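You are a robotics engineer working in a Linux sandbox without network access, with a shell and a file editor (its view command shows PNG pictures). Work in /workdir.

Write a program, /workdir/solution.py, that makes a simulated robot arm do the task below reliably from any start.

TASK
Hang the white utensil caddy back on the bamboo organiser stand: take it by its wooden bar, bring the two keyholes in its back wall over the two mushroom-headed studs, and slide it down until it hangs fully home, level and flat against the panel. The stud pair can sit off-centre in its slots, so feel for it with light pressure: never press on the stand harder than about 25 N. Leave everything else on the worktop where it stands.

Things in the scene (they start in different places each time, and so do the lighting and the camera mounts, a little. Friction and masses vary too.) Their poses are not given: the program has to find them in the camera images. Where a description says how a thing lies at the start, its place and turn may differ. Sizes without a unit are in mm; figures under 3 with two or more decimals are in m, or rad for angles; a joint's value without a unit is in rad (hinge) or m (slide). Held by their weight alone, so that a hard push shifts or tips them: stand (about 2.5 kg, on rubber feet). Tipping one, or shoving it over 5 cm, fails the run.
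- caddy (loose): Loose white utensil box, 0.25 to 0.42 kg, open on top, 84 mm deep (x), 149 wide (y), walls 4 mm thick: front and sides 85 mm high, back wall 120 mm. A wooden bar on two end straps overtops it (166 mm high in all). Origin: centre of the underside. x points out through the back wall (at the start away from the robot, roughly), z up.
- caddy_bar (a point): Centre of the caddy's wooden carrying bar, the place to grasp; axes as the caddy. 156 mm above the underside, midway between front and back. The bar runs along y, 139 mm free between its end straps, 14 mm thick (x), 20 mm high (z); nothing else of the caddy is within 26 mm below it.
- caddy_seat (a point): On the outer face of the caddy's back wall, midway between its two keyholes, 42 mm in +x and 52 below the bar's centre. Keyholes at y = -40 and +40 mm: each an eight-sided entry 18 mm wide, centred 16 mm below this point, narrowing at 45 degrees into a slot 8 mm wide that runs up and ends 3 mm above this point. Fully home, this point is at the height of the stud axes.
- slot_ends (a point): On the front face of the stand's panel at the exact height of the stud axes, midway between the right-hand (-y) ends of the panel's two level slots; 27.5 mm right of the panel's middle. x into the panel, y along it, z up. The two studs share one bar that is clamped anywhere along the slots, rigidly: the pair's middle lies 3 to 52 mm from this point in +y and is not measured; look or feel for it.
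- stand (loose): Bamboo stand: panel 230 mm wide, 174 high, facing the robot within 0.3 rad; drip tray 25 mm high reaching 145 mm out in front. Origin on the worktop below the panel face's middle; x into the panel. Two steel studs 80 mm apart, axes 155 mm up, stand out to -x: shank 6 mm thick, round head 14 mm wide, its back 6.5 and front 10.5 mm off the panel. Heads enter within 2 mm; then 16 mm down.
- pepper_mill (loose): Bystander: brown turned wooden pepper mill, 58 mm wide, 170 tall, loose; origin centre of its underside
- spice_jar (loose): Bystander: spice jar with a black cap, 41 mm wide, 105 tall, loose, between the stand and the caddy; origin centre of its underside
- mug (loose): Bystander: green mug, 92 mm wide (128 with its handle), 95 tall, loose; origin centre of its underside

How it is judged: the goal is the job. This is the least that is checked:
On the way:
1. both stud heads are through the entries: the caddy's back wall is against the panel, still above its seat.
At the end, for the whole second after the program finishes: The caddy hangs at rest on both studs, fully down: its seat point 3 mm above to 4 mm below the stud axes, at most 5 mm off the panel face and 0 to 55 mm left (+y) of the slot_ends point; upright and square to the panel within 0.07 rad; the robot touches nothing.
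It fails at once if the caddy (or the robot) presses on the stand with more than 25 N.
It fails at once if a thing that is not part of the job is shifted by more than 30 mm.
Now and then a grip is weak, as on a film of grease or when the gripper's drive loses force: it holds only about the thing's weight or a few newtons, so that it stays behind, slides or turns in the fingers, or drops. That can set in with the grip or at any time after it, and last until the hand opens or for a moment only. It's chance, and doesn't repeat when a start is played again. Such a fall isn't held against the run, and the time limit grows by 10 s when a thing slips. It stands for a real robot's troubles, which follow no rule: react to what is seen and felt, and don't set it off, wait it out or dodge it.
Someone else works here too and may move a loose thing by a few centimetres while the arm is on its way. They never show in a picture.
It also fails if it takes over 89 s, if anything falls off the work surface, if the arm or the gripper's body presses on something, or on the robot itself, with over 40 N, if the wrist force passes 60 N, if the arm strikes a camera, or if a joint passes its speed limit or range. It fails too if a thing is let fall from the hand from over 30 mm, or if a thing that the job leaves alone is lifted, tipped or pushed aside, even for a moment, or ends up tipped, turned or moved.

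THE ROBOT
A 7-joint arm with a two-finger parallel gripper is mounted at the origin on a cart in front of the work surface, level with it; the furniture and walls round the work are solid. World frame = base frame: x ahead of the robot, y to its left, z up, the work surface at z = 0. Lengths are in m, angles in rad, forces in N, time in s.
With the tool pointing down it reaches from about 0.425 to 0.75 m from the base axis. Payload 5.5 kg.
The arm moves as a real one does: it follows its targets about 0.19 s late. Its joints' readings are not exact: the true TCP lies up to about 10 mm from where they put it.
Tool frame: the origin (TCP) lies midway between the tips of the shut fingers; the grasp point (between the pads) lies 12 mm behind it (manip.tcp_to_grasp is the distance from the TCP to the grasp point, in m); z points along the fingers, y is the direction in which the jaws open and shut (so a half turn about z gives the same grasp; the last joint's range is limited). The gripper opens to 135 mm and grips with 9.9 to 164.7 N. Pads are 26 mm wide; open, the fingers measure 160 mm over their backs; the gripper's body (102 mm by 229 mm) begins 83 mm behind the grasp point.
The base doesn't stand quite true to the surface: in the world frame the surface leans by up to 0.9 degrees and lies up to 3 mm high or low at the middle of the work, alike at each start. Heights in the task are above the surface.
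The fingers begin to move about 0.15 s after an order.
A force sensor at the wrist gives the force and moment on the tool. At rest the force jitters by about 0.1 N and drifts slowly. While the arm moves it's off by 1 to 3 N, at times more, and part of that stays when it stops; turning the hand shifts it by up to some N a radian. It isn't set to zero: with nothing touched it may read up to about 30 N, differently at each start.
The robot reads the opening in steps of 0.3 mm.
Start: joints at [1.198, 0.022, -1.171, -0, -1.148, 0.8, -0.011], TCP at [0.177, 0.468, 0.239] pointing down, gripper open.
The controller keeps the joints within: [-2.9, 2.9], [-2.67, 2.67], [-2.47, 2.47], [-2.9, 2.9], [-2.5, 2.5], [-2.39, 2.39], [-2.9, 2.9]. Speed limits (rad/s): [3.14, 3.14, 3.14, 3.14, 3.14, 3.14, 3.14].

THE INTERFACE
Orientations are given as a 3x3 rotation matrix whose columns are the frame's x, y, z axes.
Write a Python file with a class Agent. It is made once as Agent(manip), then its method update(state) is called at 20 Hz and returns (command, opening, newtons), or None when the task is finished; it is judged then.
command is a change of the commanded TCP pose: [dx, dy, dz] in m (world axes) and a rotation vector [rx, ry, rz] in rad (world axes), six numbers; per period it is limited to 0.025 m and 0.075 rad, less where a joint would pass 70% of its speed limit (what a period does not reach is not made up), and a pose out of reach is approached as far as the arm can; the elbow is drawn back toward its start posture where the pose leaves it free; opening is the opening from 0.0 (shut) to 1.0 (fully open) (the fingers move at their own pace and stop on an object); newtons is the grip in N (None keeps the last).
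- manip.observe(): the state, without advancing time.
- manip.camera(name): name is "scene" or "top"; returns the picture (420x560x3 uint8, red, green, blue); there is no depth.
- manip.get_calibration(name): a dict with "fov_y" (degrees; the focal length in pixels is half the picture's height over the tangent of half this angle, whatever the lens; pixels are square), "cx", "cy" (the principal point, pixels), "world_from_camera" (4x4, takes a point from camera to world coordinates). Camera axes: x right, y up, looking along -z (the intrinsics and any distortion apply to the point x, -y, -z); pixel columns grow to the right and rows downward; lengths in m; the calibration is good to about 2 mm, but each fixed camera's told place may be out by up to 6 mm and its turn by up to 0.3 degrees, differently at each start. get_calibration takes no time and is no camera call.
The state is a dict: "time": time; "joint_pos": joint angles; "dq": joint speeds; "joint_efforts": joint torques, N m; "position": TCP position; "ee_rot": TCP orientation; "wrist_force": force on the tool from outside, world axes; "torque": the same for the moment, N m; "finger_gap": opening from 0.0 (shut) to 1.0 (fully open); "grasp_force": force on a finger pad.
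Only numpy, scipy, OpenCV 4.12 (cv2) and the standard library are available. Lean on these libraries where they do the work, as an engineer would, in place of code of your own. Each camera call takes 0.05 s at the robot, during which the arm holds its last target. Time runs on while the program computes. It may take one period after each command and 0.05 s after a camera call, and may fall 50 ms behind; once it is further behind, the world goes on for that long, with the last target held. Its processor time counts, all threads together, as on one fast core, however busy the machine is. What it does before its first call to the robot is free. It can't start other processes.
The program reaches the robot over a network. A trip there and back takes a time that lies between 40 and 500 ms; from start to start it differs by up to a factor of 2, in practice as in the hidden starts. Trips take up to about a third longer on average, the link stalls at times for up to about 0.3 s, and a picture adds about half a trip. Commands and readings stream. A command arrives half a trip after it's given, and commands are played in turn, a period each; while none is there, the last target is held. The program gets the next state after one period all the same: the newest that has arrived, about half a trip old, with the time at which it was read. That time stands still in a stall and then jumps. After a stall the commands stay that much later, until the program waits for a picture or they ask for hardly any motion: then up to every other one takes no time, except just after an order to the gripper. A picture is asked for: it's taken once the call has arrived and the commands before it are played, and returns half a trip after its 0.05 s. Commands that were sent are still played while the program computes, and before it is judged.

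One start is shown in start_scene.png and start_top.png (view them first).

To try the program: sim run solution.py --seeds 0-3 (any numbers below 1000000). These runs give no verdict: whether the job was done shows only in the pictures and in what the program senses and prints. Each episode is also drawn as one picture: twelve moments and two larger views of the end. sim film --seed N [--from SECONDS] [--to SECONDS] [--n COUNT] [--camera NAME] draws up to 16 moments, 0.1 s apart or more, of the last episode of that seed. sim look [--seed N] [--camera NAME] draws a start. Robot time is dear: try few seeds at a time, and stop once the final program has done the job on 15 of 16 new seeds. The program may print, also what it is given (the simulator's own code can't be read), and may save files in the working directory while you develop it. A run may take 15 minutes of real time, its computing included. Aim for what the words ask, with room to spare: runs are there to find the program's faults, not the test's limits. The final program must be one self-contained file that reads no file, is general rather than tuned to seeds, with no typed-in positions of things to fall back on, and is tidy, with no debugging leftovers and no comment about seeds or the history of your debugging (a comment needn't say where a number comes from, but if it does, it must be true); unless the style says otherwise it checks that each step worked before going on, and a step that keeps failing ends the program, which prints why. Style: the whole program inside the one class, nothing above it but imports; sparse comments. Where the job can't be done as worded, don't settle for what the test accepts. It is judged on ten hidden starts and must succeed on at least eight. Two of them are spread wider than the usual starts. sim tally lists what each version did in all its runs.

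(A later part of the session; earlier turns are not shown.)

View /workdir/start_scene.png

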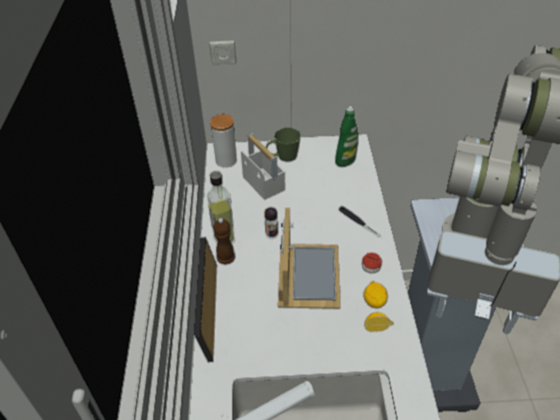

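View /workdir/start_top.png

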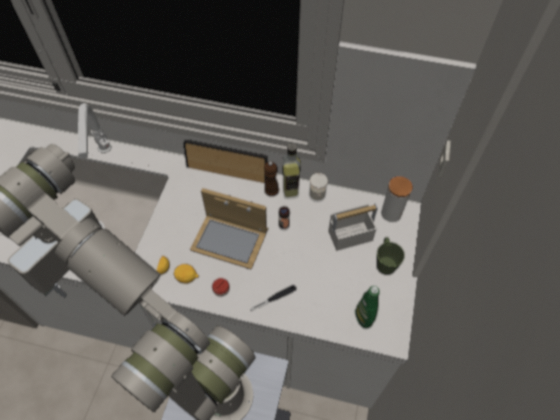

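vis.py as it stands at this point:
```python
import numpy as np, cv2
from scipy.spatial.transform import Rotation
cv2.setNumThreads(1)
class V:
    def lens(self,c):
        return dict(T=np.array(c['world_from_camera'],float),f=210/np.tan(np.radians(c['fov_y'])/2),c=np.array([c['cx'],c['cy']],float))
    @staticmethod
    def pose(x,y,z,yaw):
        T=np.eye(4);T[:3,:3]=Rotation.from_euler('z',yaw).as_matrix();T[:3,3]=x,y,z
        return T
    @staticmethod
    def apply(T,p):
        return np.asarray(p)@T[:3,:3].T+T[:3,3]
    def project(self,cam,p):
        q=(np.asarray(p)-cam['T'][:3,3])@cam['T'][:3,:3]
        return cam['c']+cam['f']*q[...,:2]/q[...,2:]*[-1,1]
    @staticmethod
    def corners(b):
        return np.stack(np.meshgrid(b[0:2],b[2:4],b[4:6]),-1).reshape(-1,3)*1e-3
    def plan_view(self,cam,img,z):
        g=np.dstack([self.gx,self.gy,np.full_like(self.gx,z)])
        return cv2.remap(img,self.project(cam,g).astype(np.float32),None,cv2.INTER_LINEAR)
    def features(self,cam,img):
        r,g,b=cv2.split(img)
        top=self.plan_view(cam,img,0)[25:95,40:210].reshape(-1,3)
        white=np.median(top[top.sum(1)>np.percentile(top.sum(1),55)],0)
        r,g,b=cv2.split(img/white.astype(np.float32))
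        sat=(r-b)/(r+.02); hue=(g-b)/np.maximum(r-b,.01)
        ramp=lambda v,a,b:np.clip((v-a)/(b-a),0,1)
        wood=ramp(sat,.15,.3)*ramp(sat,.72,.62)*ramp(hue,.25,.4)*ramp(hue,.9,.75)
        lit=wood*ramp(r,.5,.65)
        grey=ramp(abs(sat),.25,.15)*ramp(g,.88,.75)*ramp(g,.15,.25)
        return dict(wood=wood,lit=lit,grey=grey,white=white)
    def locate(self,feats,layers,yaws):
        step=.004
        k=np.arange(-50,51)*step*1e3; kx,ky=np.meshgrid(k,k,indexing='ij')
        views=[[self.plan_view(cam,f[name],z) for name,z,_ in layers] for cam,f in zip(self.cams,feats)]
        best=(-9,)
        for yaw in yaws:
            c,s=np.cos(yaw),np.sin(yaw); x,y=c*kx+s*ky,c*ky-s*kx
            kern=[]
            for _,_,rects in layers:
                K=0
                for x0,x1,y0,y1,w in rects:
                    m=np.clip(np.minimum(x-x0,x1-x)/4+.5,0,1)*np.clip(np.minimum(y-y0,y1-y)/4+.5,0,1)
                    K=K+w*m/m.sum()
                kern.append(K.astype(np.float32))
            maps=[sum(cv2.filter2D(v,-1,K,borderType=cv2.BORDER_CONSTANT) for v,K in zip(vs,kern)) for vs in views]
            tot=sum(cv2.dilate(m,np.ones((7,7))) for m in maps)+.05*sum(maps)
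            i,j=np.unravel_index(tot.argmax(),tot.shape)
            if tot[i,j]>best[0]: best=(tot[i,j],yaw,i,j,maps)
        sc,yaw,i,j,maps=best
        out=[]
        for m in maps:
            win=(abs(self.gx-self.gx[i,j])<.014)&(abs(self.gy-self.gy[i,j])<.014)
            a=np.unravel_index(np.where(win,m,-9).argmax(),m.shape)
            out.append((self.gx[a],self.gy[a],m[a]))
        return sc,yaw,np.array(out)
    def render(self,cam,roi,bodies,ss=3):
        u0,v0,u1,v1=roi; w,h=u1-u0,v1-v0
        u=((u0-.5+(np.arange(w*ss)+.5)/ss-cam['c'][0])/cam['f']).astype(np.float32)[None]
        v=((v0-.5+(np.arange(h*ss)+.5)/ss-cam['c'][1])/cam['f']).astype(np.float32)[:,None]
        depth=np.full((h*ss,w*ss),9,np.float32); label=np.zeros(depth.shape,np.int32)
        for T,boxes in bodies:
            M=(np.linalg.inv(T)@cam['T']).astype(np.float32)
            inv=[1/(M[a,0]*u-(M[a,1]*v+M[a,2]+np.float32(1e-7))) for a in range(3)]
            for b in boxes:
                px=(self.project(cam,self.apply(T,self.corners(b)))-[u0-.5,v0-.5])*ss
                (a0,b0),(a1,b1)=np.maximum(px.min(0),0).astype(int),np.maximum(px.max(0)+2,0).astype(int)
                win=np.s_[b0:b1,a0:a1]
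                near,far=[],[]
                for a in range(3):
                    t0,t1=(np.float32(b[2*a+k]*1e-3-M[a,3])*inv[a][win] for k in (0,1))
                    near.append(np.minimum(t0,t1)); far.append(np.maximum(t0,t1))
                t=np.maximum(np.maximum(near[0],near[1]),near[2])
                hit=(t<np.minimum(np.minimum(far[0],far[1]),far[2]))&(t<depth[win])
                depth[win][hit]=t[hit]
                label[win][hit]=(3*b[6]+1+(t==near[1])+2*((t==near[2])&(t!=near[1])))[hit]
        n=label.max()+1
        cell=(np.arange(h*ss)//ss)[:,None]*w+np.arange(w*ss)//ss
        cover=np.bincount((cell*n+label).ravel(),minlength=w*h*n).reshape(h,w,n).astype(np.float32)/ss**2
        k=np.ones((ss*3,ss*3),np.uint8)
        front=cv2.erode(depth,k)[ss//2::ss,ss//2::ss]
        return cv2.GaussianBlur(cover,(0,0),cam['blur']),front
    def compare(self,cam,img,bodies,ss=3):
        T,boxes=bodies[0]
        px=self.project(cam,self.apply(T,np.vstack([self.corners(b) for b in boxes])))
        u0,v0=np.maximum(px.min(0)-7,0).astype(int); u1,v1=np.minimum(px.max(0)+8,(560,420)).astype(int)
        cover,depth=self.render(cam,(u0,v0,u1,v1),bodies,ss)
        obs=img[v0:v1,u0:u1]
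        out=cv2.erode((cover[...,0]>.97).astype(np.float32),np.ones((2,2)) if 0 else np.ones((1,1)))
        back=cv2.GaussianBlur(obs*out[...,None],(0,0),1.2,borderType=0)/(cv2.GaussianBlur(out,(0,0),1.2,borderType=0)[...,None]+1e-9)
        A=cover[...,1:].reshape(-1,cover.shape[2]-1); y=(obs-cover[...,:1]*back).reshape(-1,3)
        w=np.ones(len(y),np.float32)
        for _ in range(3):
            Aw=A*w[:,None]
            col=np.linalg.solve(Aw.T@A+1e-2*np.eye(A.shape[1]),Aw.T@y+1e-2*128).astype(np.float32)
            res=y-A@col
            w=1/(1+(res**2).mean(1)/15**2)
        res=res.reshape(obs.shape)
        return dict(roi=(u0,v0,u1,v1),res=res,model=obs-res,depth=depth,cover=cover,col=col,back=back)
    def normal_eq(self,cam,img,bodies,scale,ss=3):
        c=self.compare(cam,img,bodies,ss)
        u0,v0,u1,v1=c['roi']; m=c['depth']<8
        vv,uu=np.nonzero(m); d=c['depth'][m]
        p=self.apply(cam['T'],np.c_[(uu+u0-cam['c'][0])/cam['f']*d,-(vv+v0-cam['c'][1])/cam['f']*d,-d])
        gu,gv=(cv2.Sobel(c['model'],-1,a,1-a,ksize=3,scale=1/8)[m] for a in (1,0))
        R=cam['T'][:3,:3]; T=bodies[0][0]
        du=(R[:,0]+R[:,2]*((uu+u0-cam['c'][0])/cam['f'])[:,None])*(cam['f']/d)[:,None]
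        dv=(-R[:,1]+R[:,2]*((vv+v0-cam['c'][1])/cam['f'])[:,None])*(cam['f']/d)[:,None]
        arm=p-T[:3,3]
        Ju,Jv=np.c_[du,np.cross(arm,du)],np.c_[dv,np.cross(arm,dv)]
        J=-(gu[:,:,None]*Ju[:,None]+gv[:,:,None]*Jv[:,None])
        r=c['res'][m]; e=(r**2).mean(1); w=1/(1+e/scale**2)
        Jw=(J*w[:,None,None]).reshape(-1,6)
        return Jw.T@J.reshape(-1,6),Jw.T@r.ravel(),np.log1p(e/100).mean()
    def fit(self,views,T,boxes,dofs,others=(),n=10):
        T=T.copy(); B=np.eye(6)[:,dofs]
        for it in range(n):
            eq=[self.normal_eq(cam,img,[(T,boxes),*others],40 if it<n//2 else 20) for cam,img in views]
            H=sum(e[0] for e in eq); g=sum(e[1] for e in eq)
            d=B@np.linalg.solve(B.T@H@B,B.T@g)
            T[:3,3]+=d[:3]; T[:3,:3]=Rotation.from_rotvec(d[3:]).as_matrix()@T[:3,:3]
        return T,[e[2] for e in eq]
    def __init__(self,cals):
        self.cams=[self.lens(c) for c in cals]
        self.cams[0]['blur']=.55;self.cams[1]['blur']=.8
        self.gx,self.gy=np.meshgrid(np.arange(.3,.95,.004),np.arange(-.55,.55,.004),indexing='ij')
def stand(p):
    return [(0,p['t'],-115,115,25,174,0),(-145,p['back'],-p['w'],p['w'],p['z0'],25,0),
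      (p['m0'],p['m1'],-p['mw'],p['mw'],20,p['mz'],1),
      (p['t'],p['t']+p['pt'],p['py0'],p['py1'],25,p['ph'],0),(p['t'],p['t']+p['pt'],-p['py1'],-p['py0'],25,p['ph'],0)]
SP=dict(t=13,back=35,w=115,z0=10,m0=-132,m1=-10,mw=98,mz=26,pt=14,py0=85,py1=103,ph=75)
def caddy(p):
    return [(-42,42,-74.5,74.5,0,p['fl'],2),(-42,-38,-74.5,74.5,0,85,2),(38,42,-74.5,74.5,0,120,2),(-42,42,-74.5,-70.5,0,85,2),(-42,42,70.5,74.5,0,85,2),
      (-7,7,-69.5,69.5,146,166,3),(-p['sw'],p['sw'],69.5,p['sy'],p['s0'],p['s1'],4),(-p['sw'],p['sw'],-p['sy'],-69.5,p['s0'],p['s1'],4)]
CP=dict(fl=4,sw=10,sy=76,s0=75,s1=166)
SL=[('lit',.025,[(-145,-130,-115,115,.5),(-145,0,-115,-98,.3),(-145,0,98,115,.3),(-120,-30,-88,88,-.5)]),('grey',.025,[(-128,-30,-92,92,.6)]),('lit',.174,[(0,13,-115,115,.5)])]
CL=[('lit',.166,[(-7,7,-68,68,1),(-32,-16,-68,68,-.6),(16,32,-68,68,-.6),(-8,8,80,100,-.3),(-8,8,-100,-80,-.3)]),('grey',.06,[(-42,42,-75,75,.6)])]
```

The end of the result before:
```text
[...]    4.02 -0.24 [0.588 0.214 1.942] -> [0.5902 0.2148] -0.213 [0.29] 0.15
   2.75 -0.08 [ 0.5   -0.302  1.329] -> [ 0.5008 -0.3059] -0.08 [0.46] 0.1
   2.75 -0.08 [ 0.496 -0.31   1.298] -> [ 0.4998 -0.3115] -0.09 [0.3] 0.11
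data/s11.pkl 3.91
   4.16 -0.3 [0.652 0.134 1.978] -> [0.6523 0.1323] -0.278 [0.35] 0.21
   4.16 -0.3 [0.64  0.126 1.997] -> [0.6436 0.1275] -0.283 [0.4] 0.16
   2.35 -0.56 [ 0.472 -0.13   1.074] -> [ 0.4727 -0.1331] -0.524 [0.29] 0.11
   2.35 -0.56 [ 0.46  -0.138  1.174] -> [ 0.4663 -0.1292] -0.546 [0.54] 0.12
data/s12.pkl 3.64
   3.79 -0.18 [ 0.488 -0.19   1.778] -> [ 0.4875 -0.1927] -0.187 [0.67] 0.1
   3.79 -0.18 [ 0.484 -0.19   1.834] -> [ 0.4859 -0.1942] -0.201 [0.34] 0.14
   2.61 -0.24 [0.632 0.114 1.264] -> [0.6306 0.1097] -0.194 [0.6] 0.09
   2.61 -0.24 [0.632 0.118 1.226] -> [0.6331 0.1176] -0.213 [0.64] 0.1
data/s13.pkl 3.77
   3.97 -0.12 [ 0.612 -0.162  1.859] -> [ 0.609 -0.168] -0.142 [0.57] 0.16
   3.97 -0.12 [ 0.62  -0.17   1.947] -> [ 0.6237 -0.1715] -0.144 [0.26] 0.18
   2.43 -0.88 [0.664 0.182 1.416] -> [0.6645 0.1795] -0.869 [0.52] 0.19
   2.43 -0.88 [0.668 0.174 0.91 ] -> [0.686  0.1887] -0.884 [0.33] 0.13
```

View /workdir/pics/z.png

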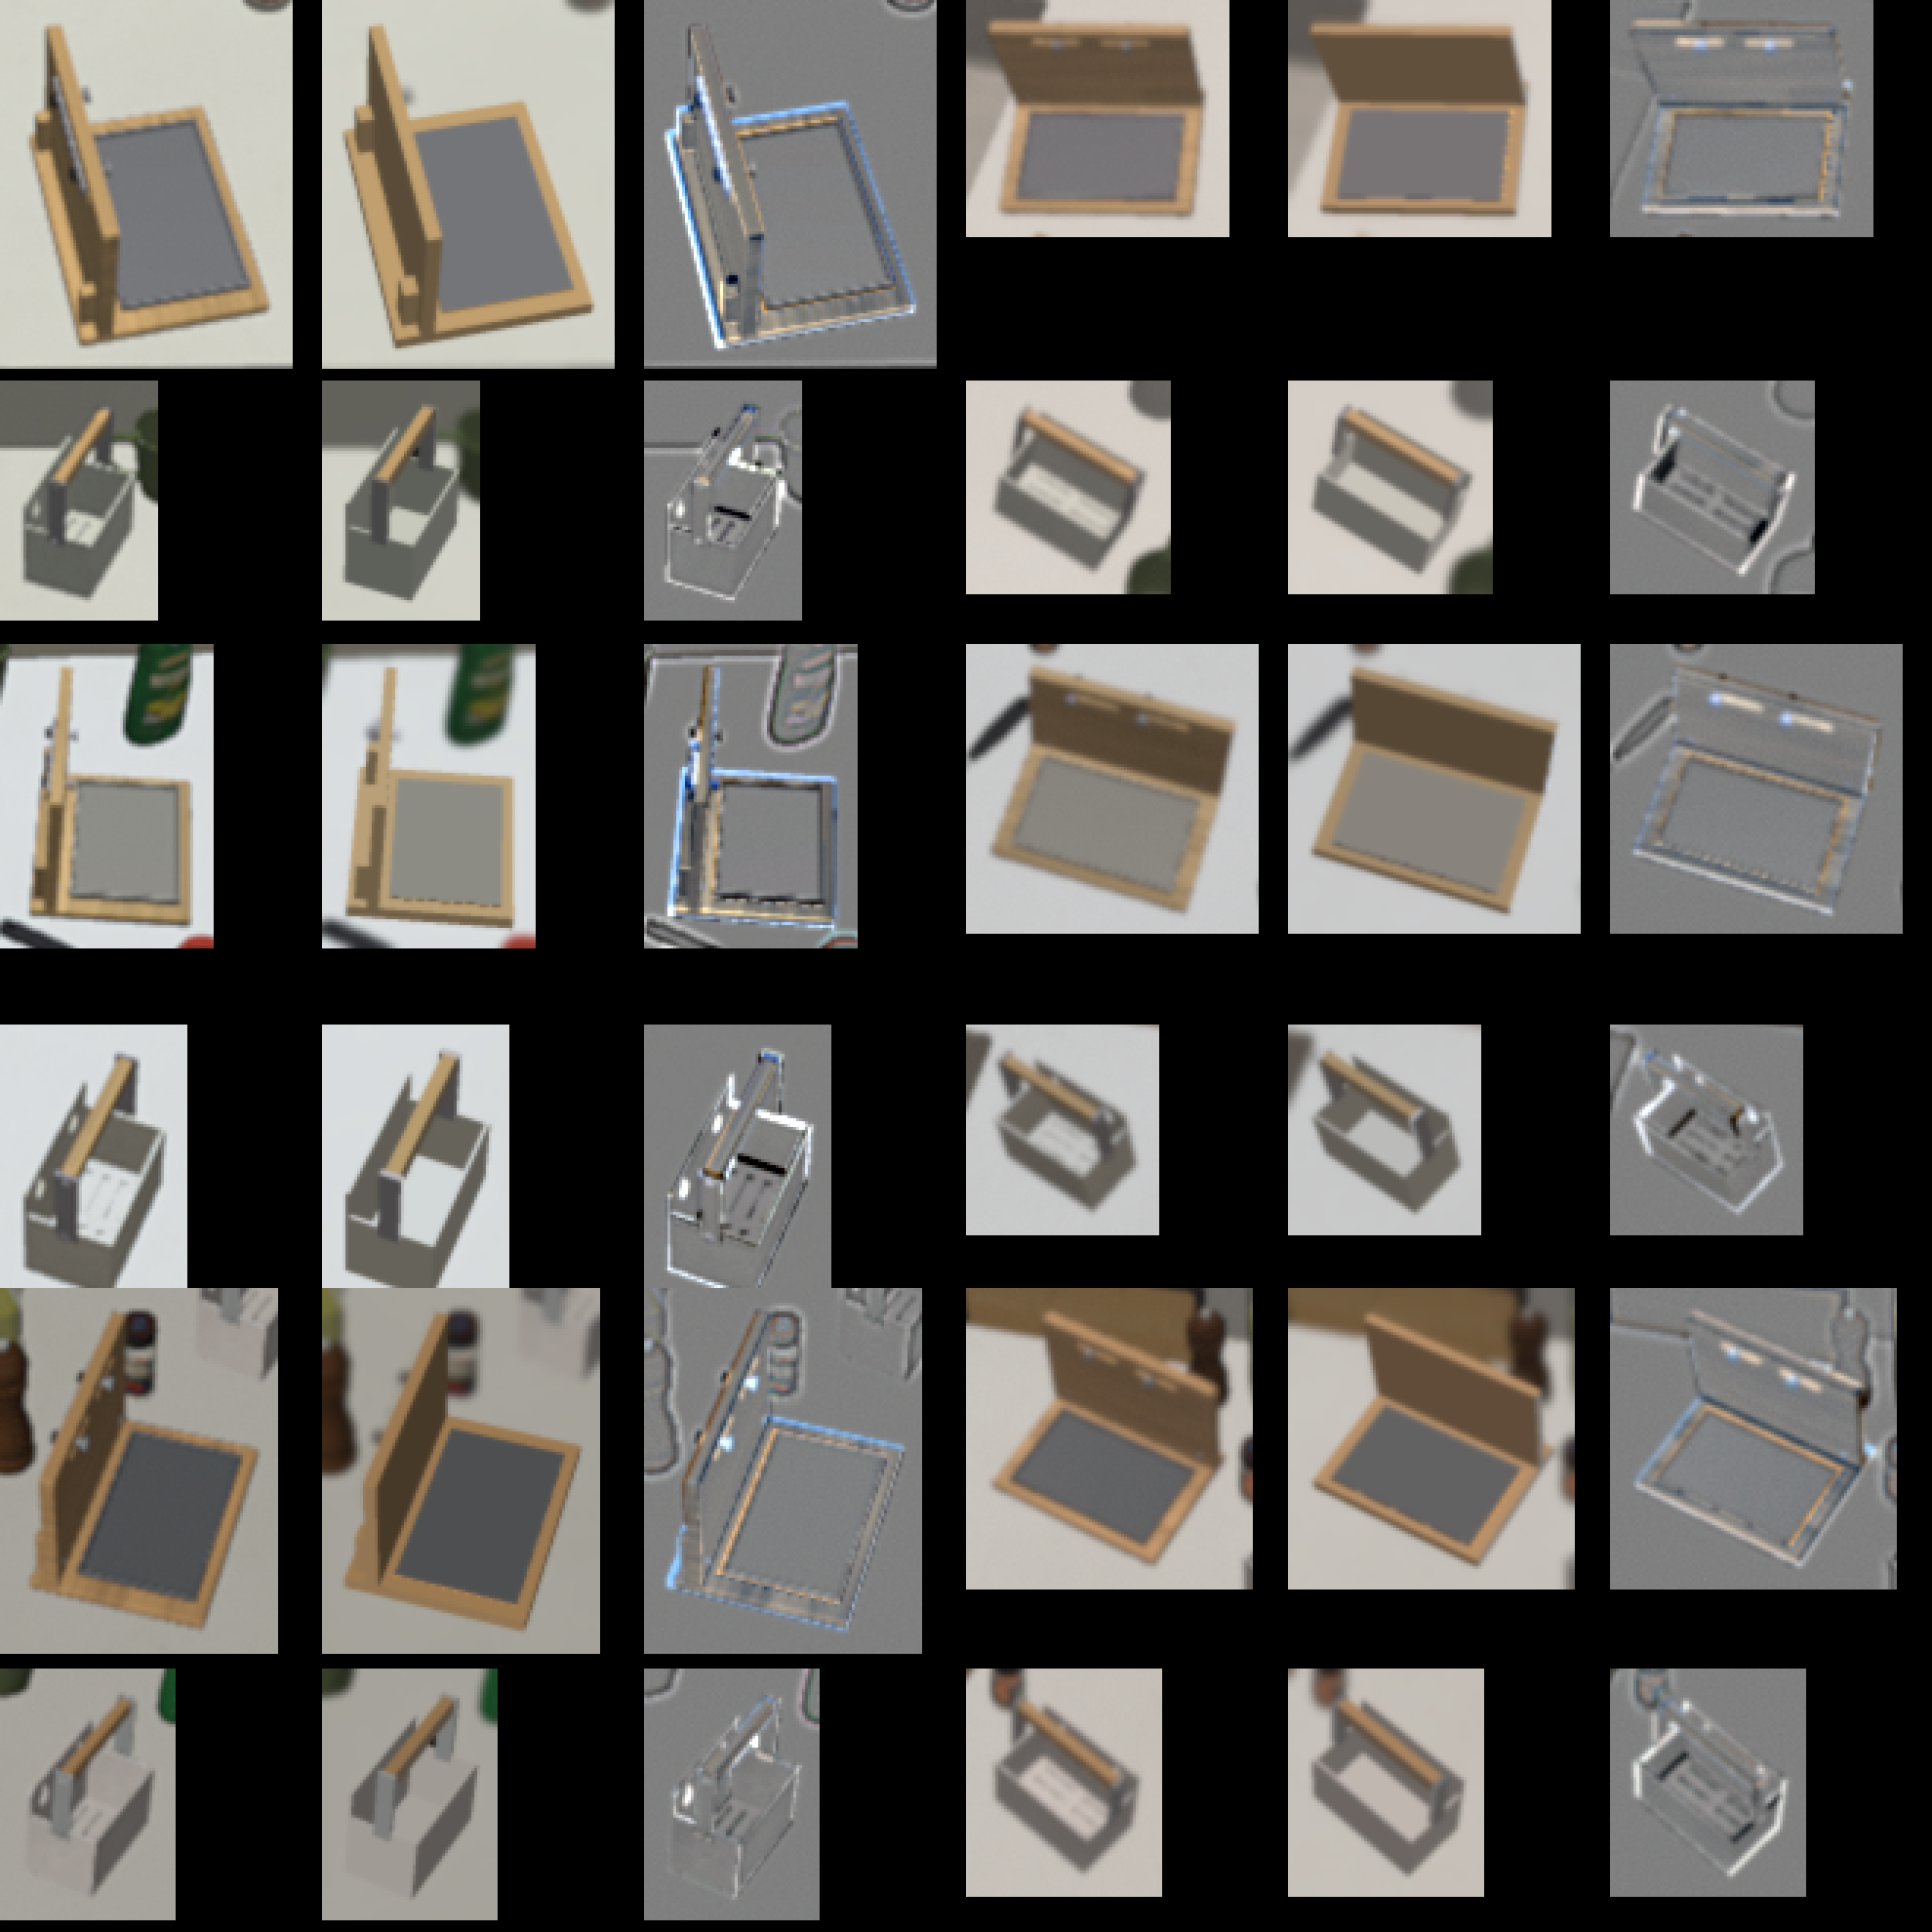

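```bash
cd /workdir; python3 - <<'E'
s=open('vis.py').read()
s=s.replace("def compare(self,cam,img,bodies,ss=3):","def compare(self,cam,img,bodies,ss=3,roi=None):").replace("        cover,depth=self.render","        if roi: u0,v0,u1,v1=roi\n        cover,depth=self.render").replace(">.97",">.99")
s=s[:s.index('def stand(p)')]+'''
def stand(p,s=None):
    b=[(0,p['t'],-p['pw'],p['pw'],p['z1'],152-p['sl'],0),(0,p['t'],-p['pw'],p['pw'],158+p['sl'],p['top'],0),
      (0,p['t'],-p['pw'],-p['s1'],150,160,0),(0,p['t'],p['s1'],p['pw'],150,160,0),(0,p['t'],-p['s0'],p['s0'],150,160,0),
      (p['fr'],p['back'],-p['w'],p['w'],p['z0'],p['z1'],0),
      (p['m0'],p['m1'],-p['mw'],p['mw'],20,p['mz'],1),
      (p['t'],p['t']+p['pt'],p['py0'],p['py1'],20,p['ph'],0),(p['t'],p['t']+p['pt'],-p['py1'],-p['py0'],20,p['ph'],0)]
    return b
SP=dict(t=12,back=32,w=113,z0=10,z1=22,m0=-132,m1=-10,mw=98,mz=25,pt=14,py0=85,py1=103,ph=75,pw=115,top=174,fr=-145,sl=.3,s0=9,s1=71)
def caddy(p):
    w=p['w'];d=p['d'];t=p['t'];k=p['k']
    return [(-d,d,-w,w,p['z0'],p['fl'],2),(-d,t-d,-w,w,p['z0'],p['h'],2),(-d,d,-w,t-w,p['z0'],p['h'],2),(-d,d,w-t,w,p['z0'],p['h'],2),
      (d-t,d,-w,w,p['z0'],88-k,2),(d-t,d,-w,w,p['k1'],p['hb'],2),(d-t,d,-w,-40-k,75,110,2),(d-t,d,40+k,w,75,110,2),(d-t,d,k-40,40-k,75,110,2),
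      (-p['bw'],p['bw'],-p['si'],p['si'],p['b0'],p['b1'],3),(-p['sw'],p['sw'],p['si'],p['sy'],p['s0'],p['s1'],4),(-p['sw'],p['sw'],-p['sy'],-p['si'],p['s0'],p['s1'],4)]
CP=dict(fl=4,sw=10,sy=74.5,s0=75,s1=166,w=70,d=42,t=4,k=7.5,k1=100,z0=0,h=85,hb=120,bw=7,b0=146,b1=166,si=69.5)
'''+s[s.index('SL=['):]
open('vis.py','w').write(s)
E
cat > t2.py <<'E'
from vis import *
import pickle,time,glob,sys
res=pickle.load(open('poses.pkl','rb'))
which=int(sys.argv[1]); fn,P=((stand,SP),(caddy,CP))[which]
fixed=['top'] if which==0 else ['b1']
keys=[k for k in P if k not in fixed]
views=[]
for f in res:
    d=pickle.load(open(f,'rb')); v=V([d['scene_cal'],d['top_cal']])
    for k,n in enumerate(('scene','top')): views.append([v,v.cams[k],np.mean(d[n],0).astype(np.float32),res[f][2*which+k],k])
lean=np.zeros(2); blur=np.array([.55,.8])
def ev(vw,P,dp,lean,blur,roi):
    v,cam,img,T,k=vw; T=T.copy(); T[:2,3]+=dp[:2]*1e-3
    T[:3,:3]=Rotation.from_rotvec([*lean*.005,0]).as_matrix()@Rotation.from_rotvec([0,0,dp[2]*.01]).as_matrix()@T[:3,:3]
    return v.compare(dict(cam,blur=blur[k]),img,[(T,fn(P))],4,roi)
for it in range(6):
    n=len(keys)+4; H=np.zeros((n,n)); g=np.zeros(n); loc=[]; cost=0
    for vw in views:
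        c=ev(vw,P,np.zeros(3),lean,blur,None); roi=c['roi']; m=c['depth']<8
        r=c['res'][m]; w=np.repeat(1/(1+(r**2).mean(1)/15**2),3); cost+=np.log1p((r**2).mean(1)/100).mean(); r=r.ravel()
        def F(x):
            return ev(vw,{**P,**{k:P[k]+x[i] for i,k in enumerate(keys)}},x[n:],lean+x[n-4:n-2],blur+.1*x[n-2:n],roi)['res'][m].ravel()
        J=np.array([(F(e*.6)-F(-e*.6))/1.2 for e in np.eye(n+3)]).T
        A=J.T@(J*w[:,None]); b=-J.T@(w*r); Ai=np.linalg.inv(A[n:,n:])
        H+=A[:n,:n]-A[:n,n:]@Ai@A[n:,:n]; g+=b[:n]-A[:n,n:]@Ai@b[n:]; loc.append((Ai,A[n:,:n],b[n:]))
    x=1.3*np.linalg.solve(H+1e2*np.eye(n),g)
    for i,k in enumerate(keys): P[k]+=x[i]
    lean+=x[n-4:n-2]; blur+=.1*x[n-2:]
    for vw,(Ai,B,b) in zip(views,loc):
        dp=Ai@(1.3*b-B@x); vw[3][:2,3]+=dp[:2]*1e-3; vw[3][:3,:3]=Rotation.from_rotvec([0,0,dp[2]*.01]).as_matrix()@vw[3][:3,:3]
    print(round(cost/len(views),3),{k:round(float(x),1) for k,x in P.items()},lean*.005,blur,flush=True)
E
export OMP_NUM_THREADS=1 OPENBLAS_NUM_THREADS=1; python3 t2.py 0 > o0 & python3 t2.py 1 >o1; wait; cat o0 o1
```

```text
0.381 {'t': 13.3, 'back': 30.2, 'w': 113.8, 'z0': 10.5, 'z1': 19.7, 'm0': -132.4, 'm1': -11.9, 'mw': 97.3, 'mz': 25.0, 'pt': 12.5, 'py0': 87.0, 'py1': 101.3, 'ph': 72.0, 'pw': 114.5, 'top': 174.0, 'fr': -145.1, 'sl': 1.1, 's0': 11.4, 's1': 69.0} [0.00296045 0.00309888] [0.70682499 0.99468563]
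0.254 {'t': 13.8, 'back': 29.1, 'w': 114.0, 'z0': 9.8, 'z1': 18.4, 'm0': -132.9, 'm1': -12.3, 'mw': 96.8, 'mz': 24.8, 'pt': 12.2, 'py0': 88.8, 'py1': 100.2, 'ph': 69.1, 'pw': 114.0, 'top': 174.0, 'fr': -145.1, 'sl': 1.5, 's0': 12.1, 's1': 67.4} [0.00522474 0.00531378] [0.67106668 1.02027827]
0.226 {'t': 13.8, 'back': 29.2, 'w': 114.1, 'z0': 9.3, 'z1': 18.0, 'm0': -133.0, 'm1': -12.3, 'mw': 96.3, 'mz': 25.0, 'pt': 12.2, 'py0': 88.9, 'py1': 99.9, 'ph': 68.4, 'pw': 113.9, 'top': 174.0, 'fr': -145.1, 'sl': 1.5, 's0': 12.4, 's1': 67.9} [0.00598828 0.00550407] [0.668798   1.01397983]
0.222 {'t': 13.8, 'back': 29.2, 'w': 114.1, 'z0': 9.0, 'z1': 17.7, 'm0': -133.1, 'm1': -12.5, 'mw': 95.7, 'mz': 25.4, 'pt': 12.2, 'py0': 89.0, 'py1': 100.0, 'ph': 68.2, 'pw': 113.9, 'top': 174.0, 'fr': -145.0, 'sl': 1.4, 's0': 12.3, 's1': 68.0} [0.00621654 0.0055949 ] [0.67063207 1.01691544]
0.219 {'t': 13.8, 'back': 29.2, 'w': 114.2, 'z0': 8.9, 'z1': 17.6, 'm0': -133.1, 'm1': -12.7, 'mw': 95.1, 'mz': 26.0, 'pt': 12.2, 'py0': 89.0, 'py1': 100.1, 'ph': 68.1, 'pw': 113.8, 'top': 174.0, 'fr': -145.0, 'sl': 1.5, 's0': 12.2, 's1': 67.9} [0.00627085 0.00555488] [0.6740072  1.01499482]
0.215 {'t': 13.8, 'back': 29.2, 'w': 114.2, 'z0': 8.7, 'z1': 17.4, 'm0': -133.1, 'm1': -12.8, 'mw': 94.7, 'mz': 26.4, 'pt': 12.1, 'py0': 89.0, 'py1': 100.3, 'ph': 68.0, 'pw': 113.9, 'top': 174.0, 'fr': -145.0, 'sl': 1.5, 's0': 12.2, 's1': 68.0} [0.00666476 0.00542902] [0.67140213 1.01659727]
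0.371 {'fl': 5.0, 'sw': 10.3, 'sy': 73.3, 's0': 74.4, 's1': 165.3, 'w': 69.8, 'd': 41.9, 't': 4.1, 'k': 8.7, 'k1': 102.2, 'z0': 0.9, 'h': 84.4, 'hb': 119.5, 'bw': 6.8, 'b0': 147.6, 'b1': 166.0, 'si': 69.4} [0.003993   0.00122962] [0.63944368 0.9712591 ]
0.242 {'fl': 6.0, 'sw': 10.5, 'sy': 72.7, 's0': 74.8, 's1': 165.3, 'w': 69.7, 'd': 41.8, 't': 4.0, 'k': 8.6, 'k1': 103.9, 'z0': 1.6, 'h': 84.5, 'hb': 119.9, 'bw': 6.7, 'b0': 148.7, 'b1': 166.0, 'si': 69.7} [0.00656189 0.00274117] [0.67317823 0.97718605]
0.207 {'fl': 6.9, 'sw': 10.5, 'sy': 72.7, 's0': 75.3, 's1': 165.5, 'w': 69.6, 'd': 41.7, 't': 4.0, 'k': 8.3, 'k1': 104.9, 'z0': 2.3, 'h': 84.9, 'hb': 120.3, 'bw': 6.7, 'b0': 149.1, 'b1': 166.0, 'si': 69.7} [0.00820496 0.0034553 ] [0.66432645 0.96903424]
0.2 {'fl': 7.4, 'sw': 10.5, 'sy': 72.7, 's0': 75.7, 's1': 165.7, 'w': 69.6, 'd': 41.7, 't': 4.0, 'k': 8.2, 'k1': 105.3, 'z0': 2.8, 'h': 85.1, 'hb': 120.6, 'bw': 6.7, 'b0': 149.4, 'b1': 166.0, 'si': 69.7} [0.00881669 0.00412582] [0.66468241 0.96708514]
0.198 {'fl': 7.7, 'sw': 10.5, 'sy': 72.7, 's0': 76.0, 's1': 165.7, 'w': 69.6, 'd': 41.7, 't': 4.0, 'k': 8.1, 'k1': 105.7, 'z0': 3.0, 'h': 85.2, 'hb': 120.7, 'bw': 6.7, 'b0': 149.4, 'b1': 166.0, 'si': 69.6} [0.00974494 0.00445173] [0.66269074 0.9690911 ]
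0.198 {'fl': 7.8, 'sw': 10.5, 'sy': 72.7, 's0': 76.1, 's1': 165.8, 'w': 69.6, 'd': 41.7, 't': 3.9, 'k': 8.0, 'k1': 105.9, 'z0': 3.1, 'h': 85.3, 'hb': 120.7, 'bw': 6.7, 'b0': 149.4, 'b1': 166.0, 'si': 69.6} [0.01005937 0.0045381 ] [0.66208592 0.96962615]
/workdir/vis.py:66: RuntimeWarning: divide by zero encountered in divide
  inv=[1/(M[a,0]*u-(M[a,1]*v+M[a,2]+np.float32(1e-7))) for a in range(3)]
/workdir/vis.py:66: RuntimeWarning: divide by zero encountered in divide
  inv=[1/(M[a,0]*u-(M[a,1]*v+M[a,2]+np.float32(1e-7))) for a in range(3)]
```

```bash
cd /workdir; cat > solution.py <<'E'
import cv2
import numpy as np
from scipy.spatial.transform import Rotation


class Agent:
    DT = 0.05
    # Models are boxes (x0, x1, y0, y1, z0, z1, material) in mm, sized from the task text and from pictures.
    STAND = [(0, 13.8, -114, 114, 17.5, 150.5, 0), (0, 13.8, -114, 114, 159.5, 174, 0),
             (0, 13.8, -114, -68, 150, 160, 0), (0, 13.8, -12, 12, 150, 160, 0), (0, 13.8, 68, 114, 150, 160, 0),
             (-145, 29, -114, 114, 9, 17.5, 0), (-133, -12.5, -95.5, 95.5, 17, 25.5, 1),
             (13.8, 26, -100, -89, 17, 68, 0), (13.8, 26, 89, 100, 17, 68, 0)]
    CADDY = [(-41.7, 41.7, -69.6, 69.6, 3, 7.5, 2), (-41.7, -37.8, -69.6, 69.6, 3, 85, 2),
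             (-41.7, 41.7, -69.6, -65.7, 3, 85, 2), (-41.7, 41.7, 65.7, 69.6, 3, 85, 2),
             (37.8, 41.7, -69.6, 69.6, 3, 80, 2), (37.8, 41.7, -69.6, 69.6, 105.5, 120.5, 2),
             (37.8, 41.7, -69.6, -48, 75, 110, 2), (37.8, 41.7, -32, 32, 75, 110, 2),
             (37.8, 41.7, 48, 69.6, 75, 110, 2), (-6.7, 6.7, -69.6, 69.6, 149, 166, 3),
             (-10.5, 10.5, -72.7, -69.6, 76, 166, 4), (-10.5, 10.5, 69.6, 72.7, 76, 166, 4)]
    # Search templates: (colour class, height in m, weighted rectangles in mm).
    STAND_LOOK = [('wood', 0.02, [(-145, -132, -114, 114, 0.5), (-145, 0, -114, -97, 0.3),
                                  (-145, 0, 97, 114, 0.3), (-120, -30, -88, 88, -0.5)]),
                  ('grey', 0.025, [(-128, -30, -92, 92, 0.6)]), ('wood', 0.174, [(0, 14, -114, 114, 0.5)])]
    CADDY_LOOK = [('wood', 0.166, [(-7, 7, -68, 68, 1), (-32, -16, -68, 68, -0.6), (16, 32, -68, 68, -0.6),
                                   (-8, 8, 80, 100, -0.3), (-8, 8, -100, -80, -0.3)]),
                  ('grey', 0.06, [(-42, 42, -70, 70, 0.6)])]
    CELL = 0.005

    def __init__(self, manip):
        cv2.setNumThreads(1)
        self.manip = manip
        self.gx, self.gy = np.meshgrid(np.arange(0.25, 0.92, self.CELL), np.arange(-0.55, 0.55, self.CELL),
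                                       indexing='ij')
        self.cams = []
        for name, blur in (('scene', 0.67), ('top', 1.0)):
            cal = manip.get_calibration(name)
            self.cams.append(dict(name=name, blur=blur, T=np.array(cal['world_from_camera'], float),
                                  f=210 / np.tan(np.radians(cal['fov_y']) / 2), c=np.array([cal['cx'], cal['cy']])))
        self.opening, self.newtons = 1.0, 60.0
        self.script = self.run()

    def update(self, state):
        self.state = state
        try:
            return next(self.script), self.opening, self.newtons
        except StopIteration:
            return None

    # Geometry

    @staticmethod
    def pose(position, yaw=0.0):
        T = np.eye(4)
        T[:3, :3] = Rotation.from_euler('z', yaw).as_matrix()
        T[:3, 3] = position
        return T

    @staticmethod
    def yaw(T):
        return np.arctan2(T[1, 0], T[0, 0])

    @staticmethod
    def apply(T, points):
        return np.asarray(points) @ T[:3, :3].T + T[:3, 3]

    @staticmethod
    def corners(box):
        return 1e-3 * np.array([(x, y, z) for x in box[0:2] for y in box[2:4] for z in box[4:6]])

    @staticmethod
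    def project(cam, points):
        q = (points - cam['T'][:3, 3]) @ cam['T'][:3, :3]
        return cam['c'] + cam['f'] * q[..., :2] / q[..., 2:] * [-1, 1]

    # Vision

    def look(self):
        for cam in self.cams:
            cam['img'] = self.manip.camera(cam['name']).astype(np.float32)

    def plan_view(self, cam, image, z):
        grid = np.dstack([self.gx, self.gy, np.full_like(self.gx, z)])
        return cv2.remap(image, self.project(cam, grid).astype(np.float32), None, cv2.INTER_LINEAR)

    def colour_classes(self, cam):
        def ramp(v, a, b):
            return np.clip((v - a) / (b - a), 0, 1)
        worktop = self.plan_view(cam, cam['img'], 0)[(abs(self.gx - 0.55) < 0.15) & (abs(self.gy) < 0.35)]
        white = np.median(worktop[worktop.sum(1) >= np.percentile(worktop.sum(1), 55)], 0)
        r, g, b = cv2.split(cam['img'] / white)
        sat, hue = (r - b) / (r + 0.02), (g - b) / np.maximum(r - b, 0.01)
        wood = ramp(sat, 0.15, 0.3) * ramp(sat, 0.72, 0.62) * ramp(hue, 0.25, 0.4) * ramp(hue, 0.9, 0.75)
        return dict(wood=wood * ramp(r, 0.5, 0.65),
                    grey=ramp(abs(sat), 0.25, 0.15) * ramp(g, 0.88, 0.75) * ramp(g, 0.15, 0.25),
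                    clutter=ramp(np.minimum(np.minimum(r, g), b), 0.85, 0.7))

    def search(self, template, yaws):
        """Template match in plan views of both pictures: score, yaw, and the place as each camera has it."""
        views = []
        for cam in self.cams:
            classes = self.colour_classes(cam)
            views.append([self.plan_view(cam, classes[name], z) for name, z, _ in template])
        cell = self.CELL * 1e3
        best = None
        for yaw in yaws:
            maps = np.zeros((2, *self.gx.shape), np.float32)
            for layer, (_, _, rects) in enumerate(template):
                n = int(max(np.hypot(max(-r[0], r[1]), max(-r[2], r[3])) for r in rects) / cell) + 1
                kx, ky = np.mgrid[-n:n + 1, -n:n + 1] * cell
                x, y = np.cos(yaw) * kx + np.sin(yaw) * ky, np.cos(yaw) * ky - np.sin(yaw) * kx
                kernel = 0
                for x0, x1, y0, y1, weight in rects:
                    inside = np.clip(np.minimum(np.minimum(x - x0, x1 - x), np.minimum(y - y0, y1 - y)) / cell + 0.5,
                                     0, 1)
                    kernel = kernel + weight * inside / inside.sum()
                for k in range(2):
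                    maps[k] += cv2.filter2D(views[k][layer], -1, kernel.astype(np.float32),
                                            borderType=cv2.BORDER_CONSTANT)
            total = sum(cv2.dilate(m, np.ones((5, 5))) + 0.05 * m for m in maps)
            if best is None or total.max() > best[0]:
                best = total.max(), yaw, total.argmax(), maps
        score, yaw, at, maps = best
        near = np.hypot(self.gx - self.gx.flat[at], self.gy - self.gy.flat[at]) < 0.016
        peaks = [np.where(near, m, -9).argmax() for m in maps]
        return score, yaw, np.array([(self.gx.flat[i], self.gy.flat[i], 0) for i in peaks])

    def render(self, cam, roi, bodies, ss=3):
        """Ray-cast the bodies: each pixel's share of every kind of face, and the nearest depth around it."""
        u0, v0, u1, v1 = roi
        w, h = u1 - u0, v1 - v0
        u = ((u0 - 0.5 + (np.arange(w * ss) + 0.5) / ss - cam['c'][0]) / cam['f']).astype(np.float32)[None]
        v = ((v0 - 0.5 + (np.arange(h * ss) + 0.5) / ss - cam['c'][1]) / cam['f']).astype(np.float32)[:, None]
        depth = np.full((h * ss, w * ss), 9, np.float32)
        label = np.zeros(depth.shape, np.int32)
        for T, boxes in bodies:
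            M = (np.linalg.inv(T) @ cam['T']).astype(np.float32)
            with np.errstate(divide='ignore'):
                slope = [1 / (M[a, 0] * u - (M[a, 1] * v + M[a, 2])) for a in range(3)]
            for box in boxes:
                px = (self.project(cam, self.apply(T, self.corners(box))) - [u0 - 0.5, v0 - 0.5]) * ss
                (a0, b0), (a1, b1) = np.maximum([px.min(0), px.max(0) + 2], 0).astype(int)
                win = np.s_[b0:b1, a0:a1]
                cuts = [[np.float32(box[2 * a + k] * 1e-3 - M[a, 3]) * slope[a][win] for k in (0, 1)]
                        for a in range(3)]
                near, far = [np.minimum(*c) for c in cuts], [np.maximum(*c) for c in cuts]
                t = np.maximum(np.maximum(near[0], near[1]), near[2])
                hit = t < np.minimum(np.minimum(far[0], far[1]), np.minimum(far[2], depth[win]))
                depth[win][hit] = t[hit]
                label[win][hit] = 3 * box[6] + 1 + np.where(t == near[2], 2, t == near[1])[hit]
            if T is bodies[0][0]:
                first = depth.copy()
        n = max(label.max(), 1) + 1
        pixel = (np.arange(h * ss) // ss)[:, None] * w + np.arange(w * ss) // ss
        cover = np.bincount((pixel * n + label).ravel(), minlength=w * h * n).reshape(h, w, n) / ss ** 2
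        own, front = (cv2.erode(d, np.ones((3 * ss, 3 * ss)))[ss // 2::ss, ss // 2::ss] for d in (first, depth))
        return cv2.GaussianBlur(cover.astype(np.float32), (0, 0), cam['blur']), np.where(own <= front, own, 9)

    def compare(self, cam, bodies):
        """Render round the first body, with face colours and backdrop taken from the picture."""
        T, boxes = bodies[0]
        px = self.project(cam, self.apply(T, np.vstack([self.corners(b) for b in boxes])))
        (u0, v0), (u1, v1) = np.clip([px.min(0) - 7, px.max(0) + 8], 0, (560, 420)).astype(int)
        cover, depth = self.render(cam, (u0, v0, u1, v1), bodies)
        seen = cam['img'][v0:v1, u0:u1]
        free = (cover[..., 0] > 0.99).astype(np.float32)
        backdrop = (cv2.GaussianBlur(seen * free[..., None], (0, 0), 1.2)
                    / (cv2.GaussianBlur(free, (0, 0), 1.2)[..., None] + 1e-9))
        A = cover[..., 1:].reshape(free.size, -1)
        y = (seen - cover[..., :1] * backdrop).reshape(-1, 3)
        weight = np.ones(len(y), np.float32)
        for _ in range(3):
            Aw = A * weight[:, None]
            colours = np.linalg.solve(Aw.T @ A + 0.01 * np.eye(A.shape[1]), Aw.T @ y + 0.01 * 128)
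            error = y - A @ colours.astype(np.float32)
            weight = 1 / (1 + (error ** 2).mean(1) / 15 ** 2)
        error = error.reshape(seen.shape)
        return (u0, v0), seen - error, error, depth

    def linearise(self, cam, bodies, scale):
        """Normal equations for a small shift and turn of the first body, and the present mismatch."""
        (u0, v0), model, error, depth = self.compare(cam, bodies)
        mask = depth < 9
        rows, cols = np.nonzero(mask)
        d = depth[mask][:, None]
        u, v = (cols[:, None] + u0 - cam['c'][0]) / cam['f'], (rows[:, None] + v0 - cam['c'][1]) / cam['f']
        lever = self.apply(cam['T'], np.c_[u * d, -v * d, -d]) - bodies[0][0][:3, 3]
        R = cam['T'][:3, :3]
        J = 0
        for axis, flow in enumerate((R[:, 0] + R[:, 2] * u, -R[:, 1] + R[:, 2] * v)):
            flow = flow * cam['f'] / d
            gradient = cv2.Sobel(model, -1, 1 - axis, axis, scale=1 / 8)[mask]
            J = J - gradient[:, :, None] * np.c_[flow, np.cross(lever, flow)][:, None]
        square = (error[mask] ** 2).mean(1)
        Jw = (J / (1 + square / scale ** 2)[:, None, None]).reshape(-1, 6)
        return Jw.T @ J.reshape(-1, 6), Jw.T @ error[mask].ravel(), np.log1p(square / 100).mean()

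    def fit(self, T, boxes, slack, others=(), align=False, steps=10):
        """Refine a pose in both pictures. slack: how far each of its six freedoms is expected to be off.
        With align, the cameras are shifted against each other until they agree on the body."""
        T = T.copy()
        prior = np.diag(1 / np.r_[slack, [0.05 if align else 1e-7] * 2] ** 2) * 60 ** 2
        moved = np.zeros(8)
        for step in range(steps):
            H, g, mismatch = prior.copy(), -prior @ moved, []
            for cam, sign in zip(self.cams, (1, -1)):
                B = np.c_[np.eye(6), sign * np.eye(6)[:, :2]]
                h, b, e = self.linearise(cam, [(T, boxes), *others], 40 if step < steps // 2 else 20)
                H += B.T @ h @ B
                g += B.T @ b
                mismatch.append(e)
            delta = np.linalg.solve(H, g)
            moved += delta
            T[:3, 3] += delta[:3]
            T[:3, :3] = Rotation.from_rotvec(delta[3:6]).as_matrix() @ T[:3, :3]
            for cam, sign in zip(self.cams, (1, -1)):
                cam['T'][:2, 3] -= sign * delta[6:]
        return T, mismatch

    def find_studs(self, stand):
        """Offset of the stud pair along the panel: where steel shows against the wood in the top view."""
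        cam = self.cams[1]
        (u0, v0), model, error, _ = self.compare(cam, [(stand, self.STAND)])
        seen = model + error
        px = self.project(cam, self.apply(stand, [(0, y, 0.12) for y in np.linspace(-0.07, 0.07, 15)])) - (u0, v0)
        r, g, b = np.median(seen[px[:, 1].astype(int), px[:, 0].astype(int)], 0)
        steel = cv2.GaussianBlur(error[..., 2] - b / r * error[..., 0], (0, 0), 0.8)
        offsets = np.arange(-0.03, 0.0301, 0.0002)
        heads = np.array([[(-0.0075, y + side, 0.157) for side in (-0.04, 0.04)] for y in offsets])
        px = self.project(cam, self.apply(stand, heads)) - (u0, v0)
        score = cv2.remap(steel, px.astype(np.float32), None, cv2.INTER_CUBIC).mean(1)
        weight = np.maximum(score - 0.6 * score.max(), 0)
        return weight @ offsets / weight.sum(), score.max()

    def survey(self):
        score, yaw, places = self.search(self.STAND_LOOK, np.arange(-0.5, 0.51, 0.1))
        for cam, place in zip(self.cams, places):
            cam['T'][:3, 3] += places.mean(0) - place
        stand, e = self.fit(self.pose(places.mean(0), yaw), self.STAND, (.02, .02, 1e-6, .01, .01, .1), align=True)
        s2, yaw, places = self.search(self.CADDY_LOOK, np.arange(-1.2, 1.21, 0.12))
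        caddy, e2 = self.fit(self.pose(places.mean(0), yaw), self.CADDY, (.02, .02, .01, .005, .005, .2), [(stand, self.STAND)])
        self.info = score, s2, e, e2
        return stand, caddy
E
cat > t3.py <<'E'
import pickle,time,glob,numpy as np,cv2
from solution import *
np.set_printoptions(precision=4,suppress=True,linewidth=200)
class M:
    def __init__(s,d): s.d=d;s.i=0
    def get_calibration(s,n): return s.d[n+'_cal']
    def camera(s,n): return s.d[n][s.i]
Agent.run=lambda s:None
for f in sorted(glob.glob('data/s*.pkl')):
    a=Agent(M(pickle.load(open(f,'rb'))));t=time.process_time();a.look()
    S,C=a.survey(); st=a.find_studs(S)
    print(f[5:8],round(time.process_time()-t,1),S[:3,3],Rotation.from_matrix(S[:3,:3]).as_euler('zyx'),C[:3,3],Rotation.from_matrix(C[:3,:3]).as_euler('zyx'),np.hstack(a.info).round(2),np.array(st))
E
export OMP_NUM_THREADS=1 OPENBLAS_NUM_THREADS=1; python3 t3.py
```

```text
s00 2.9 [0.5591 0.2018 0.    ] [-0.294   0.0132  0.0037] [ 0.6012 -0.0769 -0.0037] [0.697  0.0058 0.0055] [3.98 2.82 0.18 0.12 0.19 0.16] [ 0.0213 34.0078]
s01 2.3 [ 0.6255  0.2685 -0.    ] [-0.2595  0.0043  0.0137] [ 0.5896 -0.1762 -0.0063] [-0.152   0.004   0.0073] [4.09 2.66 0.27 0.13 0.32 0.14] [ 0.0096 29.2188]
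s02 2.8 [0.5801 0.3128 0.    ] [0.1946 0.0043 0.0014] [ 0.5736 -0.308  -0.0033] [-0.4112  0.0059  0.0049] [4.   2.79 0.32 0.14 0.32 0.19] [-0.0035 29.0561]
s03 3.1 [ 0.6602  0.1804 -0.    ] [-0.2433  0.0034  0.0093] [ 0.5747 -0.1715 -0.0064] [-0.3277  0.0026  0.0069] [4.02 2.74 0.24 0.18 0.23 0.19] [ 0.008  30.1001]
s04 3.1 [0.676  0.1245 0.    ] [-0.2511  0.0122  0.0057] [ 0.5809 -0.2767 -0.0029] [-0.2509  0.0116  0.0042] [4.   2.85 0.28 0.18 0.81 0.37] [ 0.0019 34.763 ]
s05 3.1 [ 0.4712 -0.1644  0.    ] [-0.1291  0.0068  0.0046] [0.5646 0.2913 0.0016] [-0.4195  0.0074  0.0034] [3.89 2.47 0.51 0.18 0.32 0.65] [ 0.0235 36.0008]
s06 3.0 [0.6579 0.1767 0.    ] [-0.0717  0.0063  0.0032] [ 0.5914 -0.2332 -0.0032] [0.0695 0.0037 0.002 ] [3.97 2.8  0.25 0.09 0.22 0.08] [-0.0183 24.6536]
s07 3.3 [ 0.6465 -0.2505 -0.    ] [-0.1636  0.0046  0.0047] [0.5176 0.2002 0.0037] [-0.1219  0.0183  0.006 ] [3.98 2.66 0.25 0.12 0.36 0.62] [-0.0015 32.0965]
s08 2.7 [0.658  0.2164 0.    ] [0.1697 0.0056 0.0016] [ 0.6459 -0.1543 -0.0017] [-0.0667  0.0052  0.0017] [4.14 2.76 0.38 0.2  0.46 0.19] [-0.0013 34.6637]
s09 2.4 [ 0.5298 -0.1415 -0.    ] [ 0.1637 -0.0002  0.0097] [0.5093 0.101  0.0029] [0.634  0.0024 0.0043] [3.8  2.64 0.56 0.19 0.19 0.14] [-0.003  34.9636]
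s10 2.2 [0.5894 0.22   0.    ] [-0.2128  0.0084  0.0091] [ 0.5007 -0.3086 -0.0057] [-0.0896  0.0057  0.0032] [4.09 2.65 0.22 0.09 0.22 0.16] [ 0.0213 31.2701]
s11 2.1 [0.6481 0.1302 0.    ] [-0.2814  0.0097  0.0018] [ 0.4686 -0.129   0.0008] [-0.5375  0.007   0.007 ] [4.19 2.28 0.17 0.14 0.22 0.18] [ 0.0057 31.7555]
s12 2.1 [ 0.4871 -0.1935 -0.    ] [-0.1931  0.0032  0.0037] [0.6308 0.1169 0.0017] [-0.195   0.0016  0.0056] [3.87 2.53 0.4  0.16 0.24 0.23] [ 0.0164 35.8395]
s13 2.1 [ 0.6168 -0.1697  0.    ] [-0.1415  0.0028  0.0062] [0.6732 0.1863 0.0045] [-0.8798  0.0062  0.006 ] [3.91 2.34 0.3  0.1  0.17 0.19] [ 0.0226 30.9854]
```

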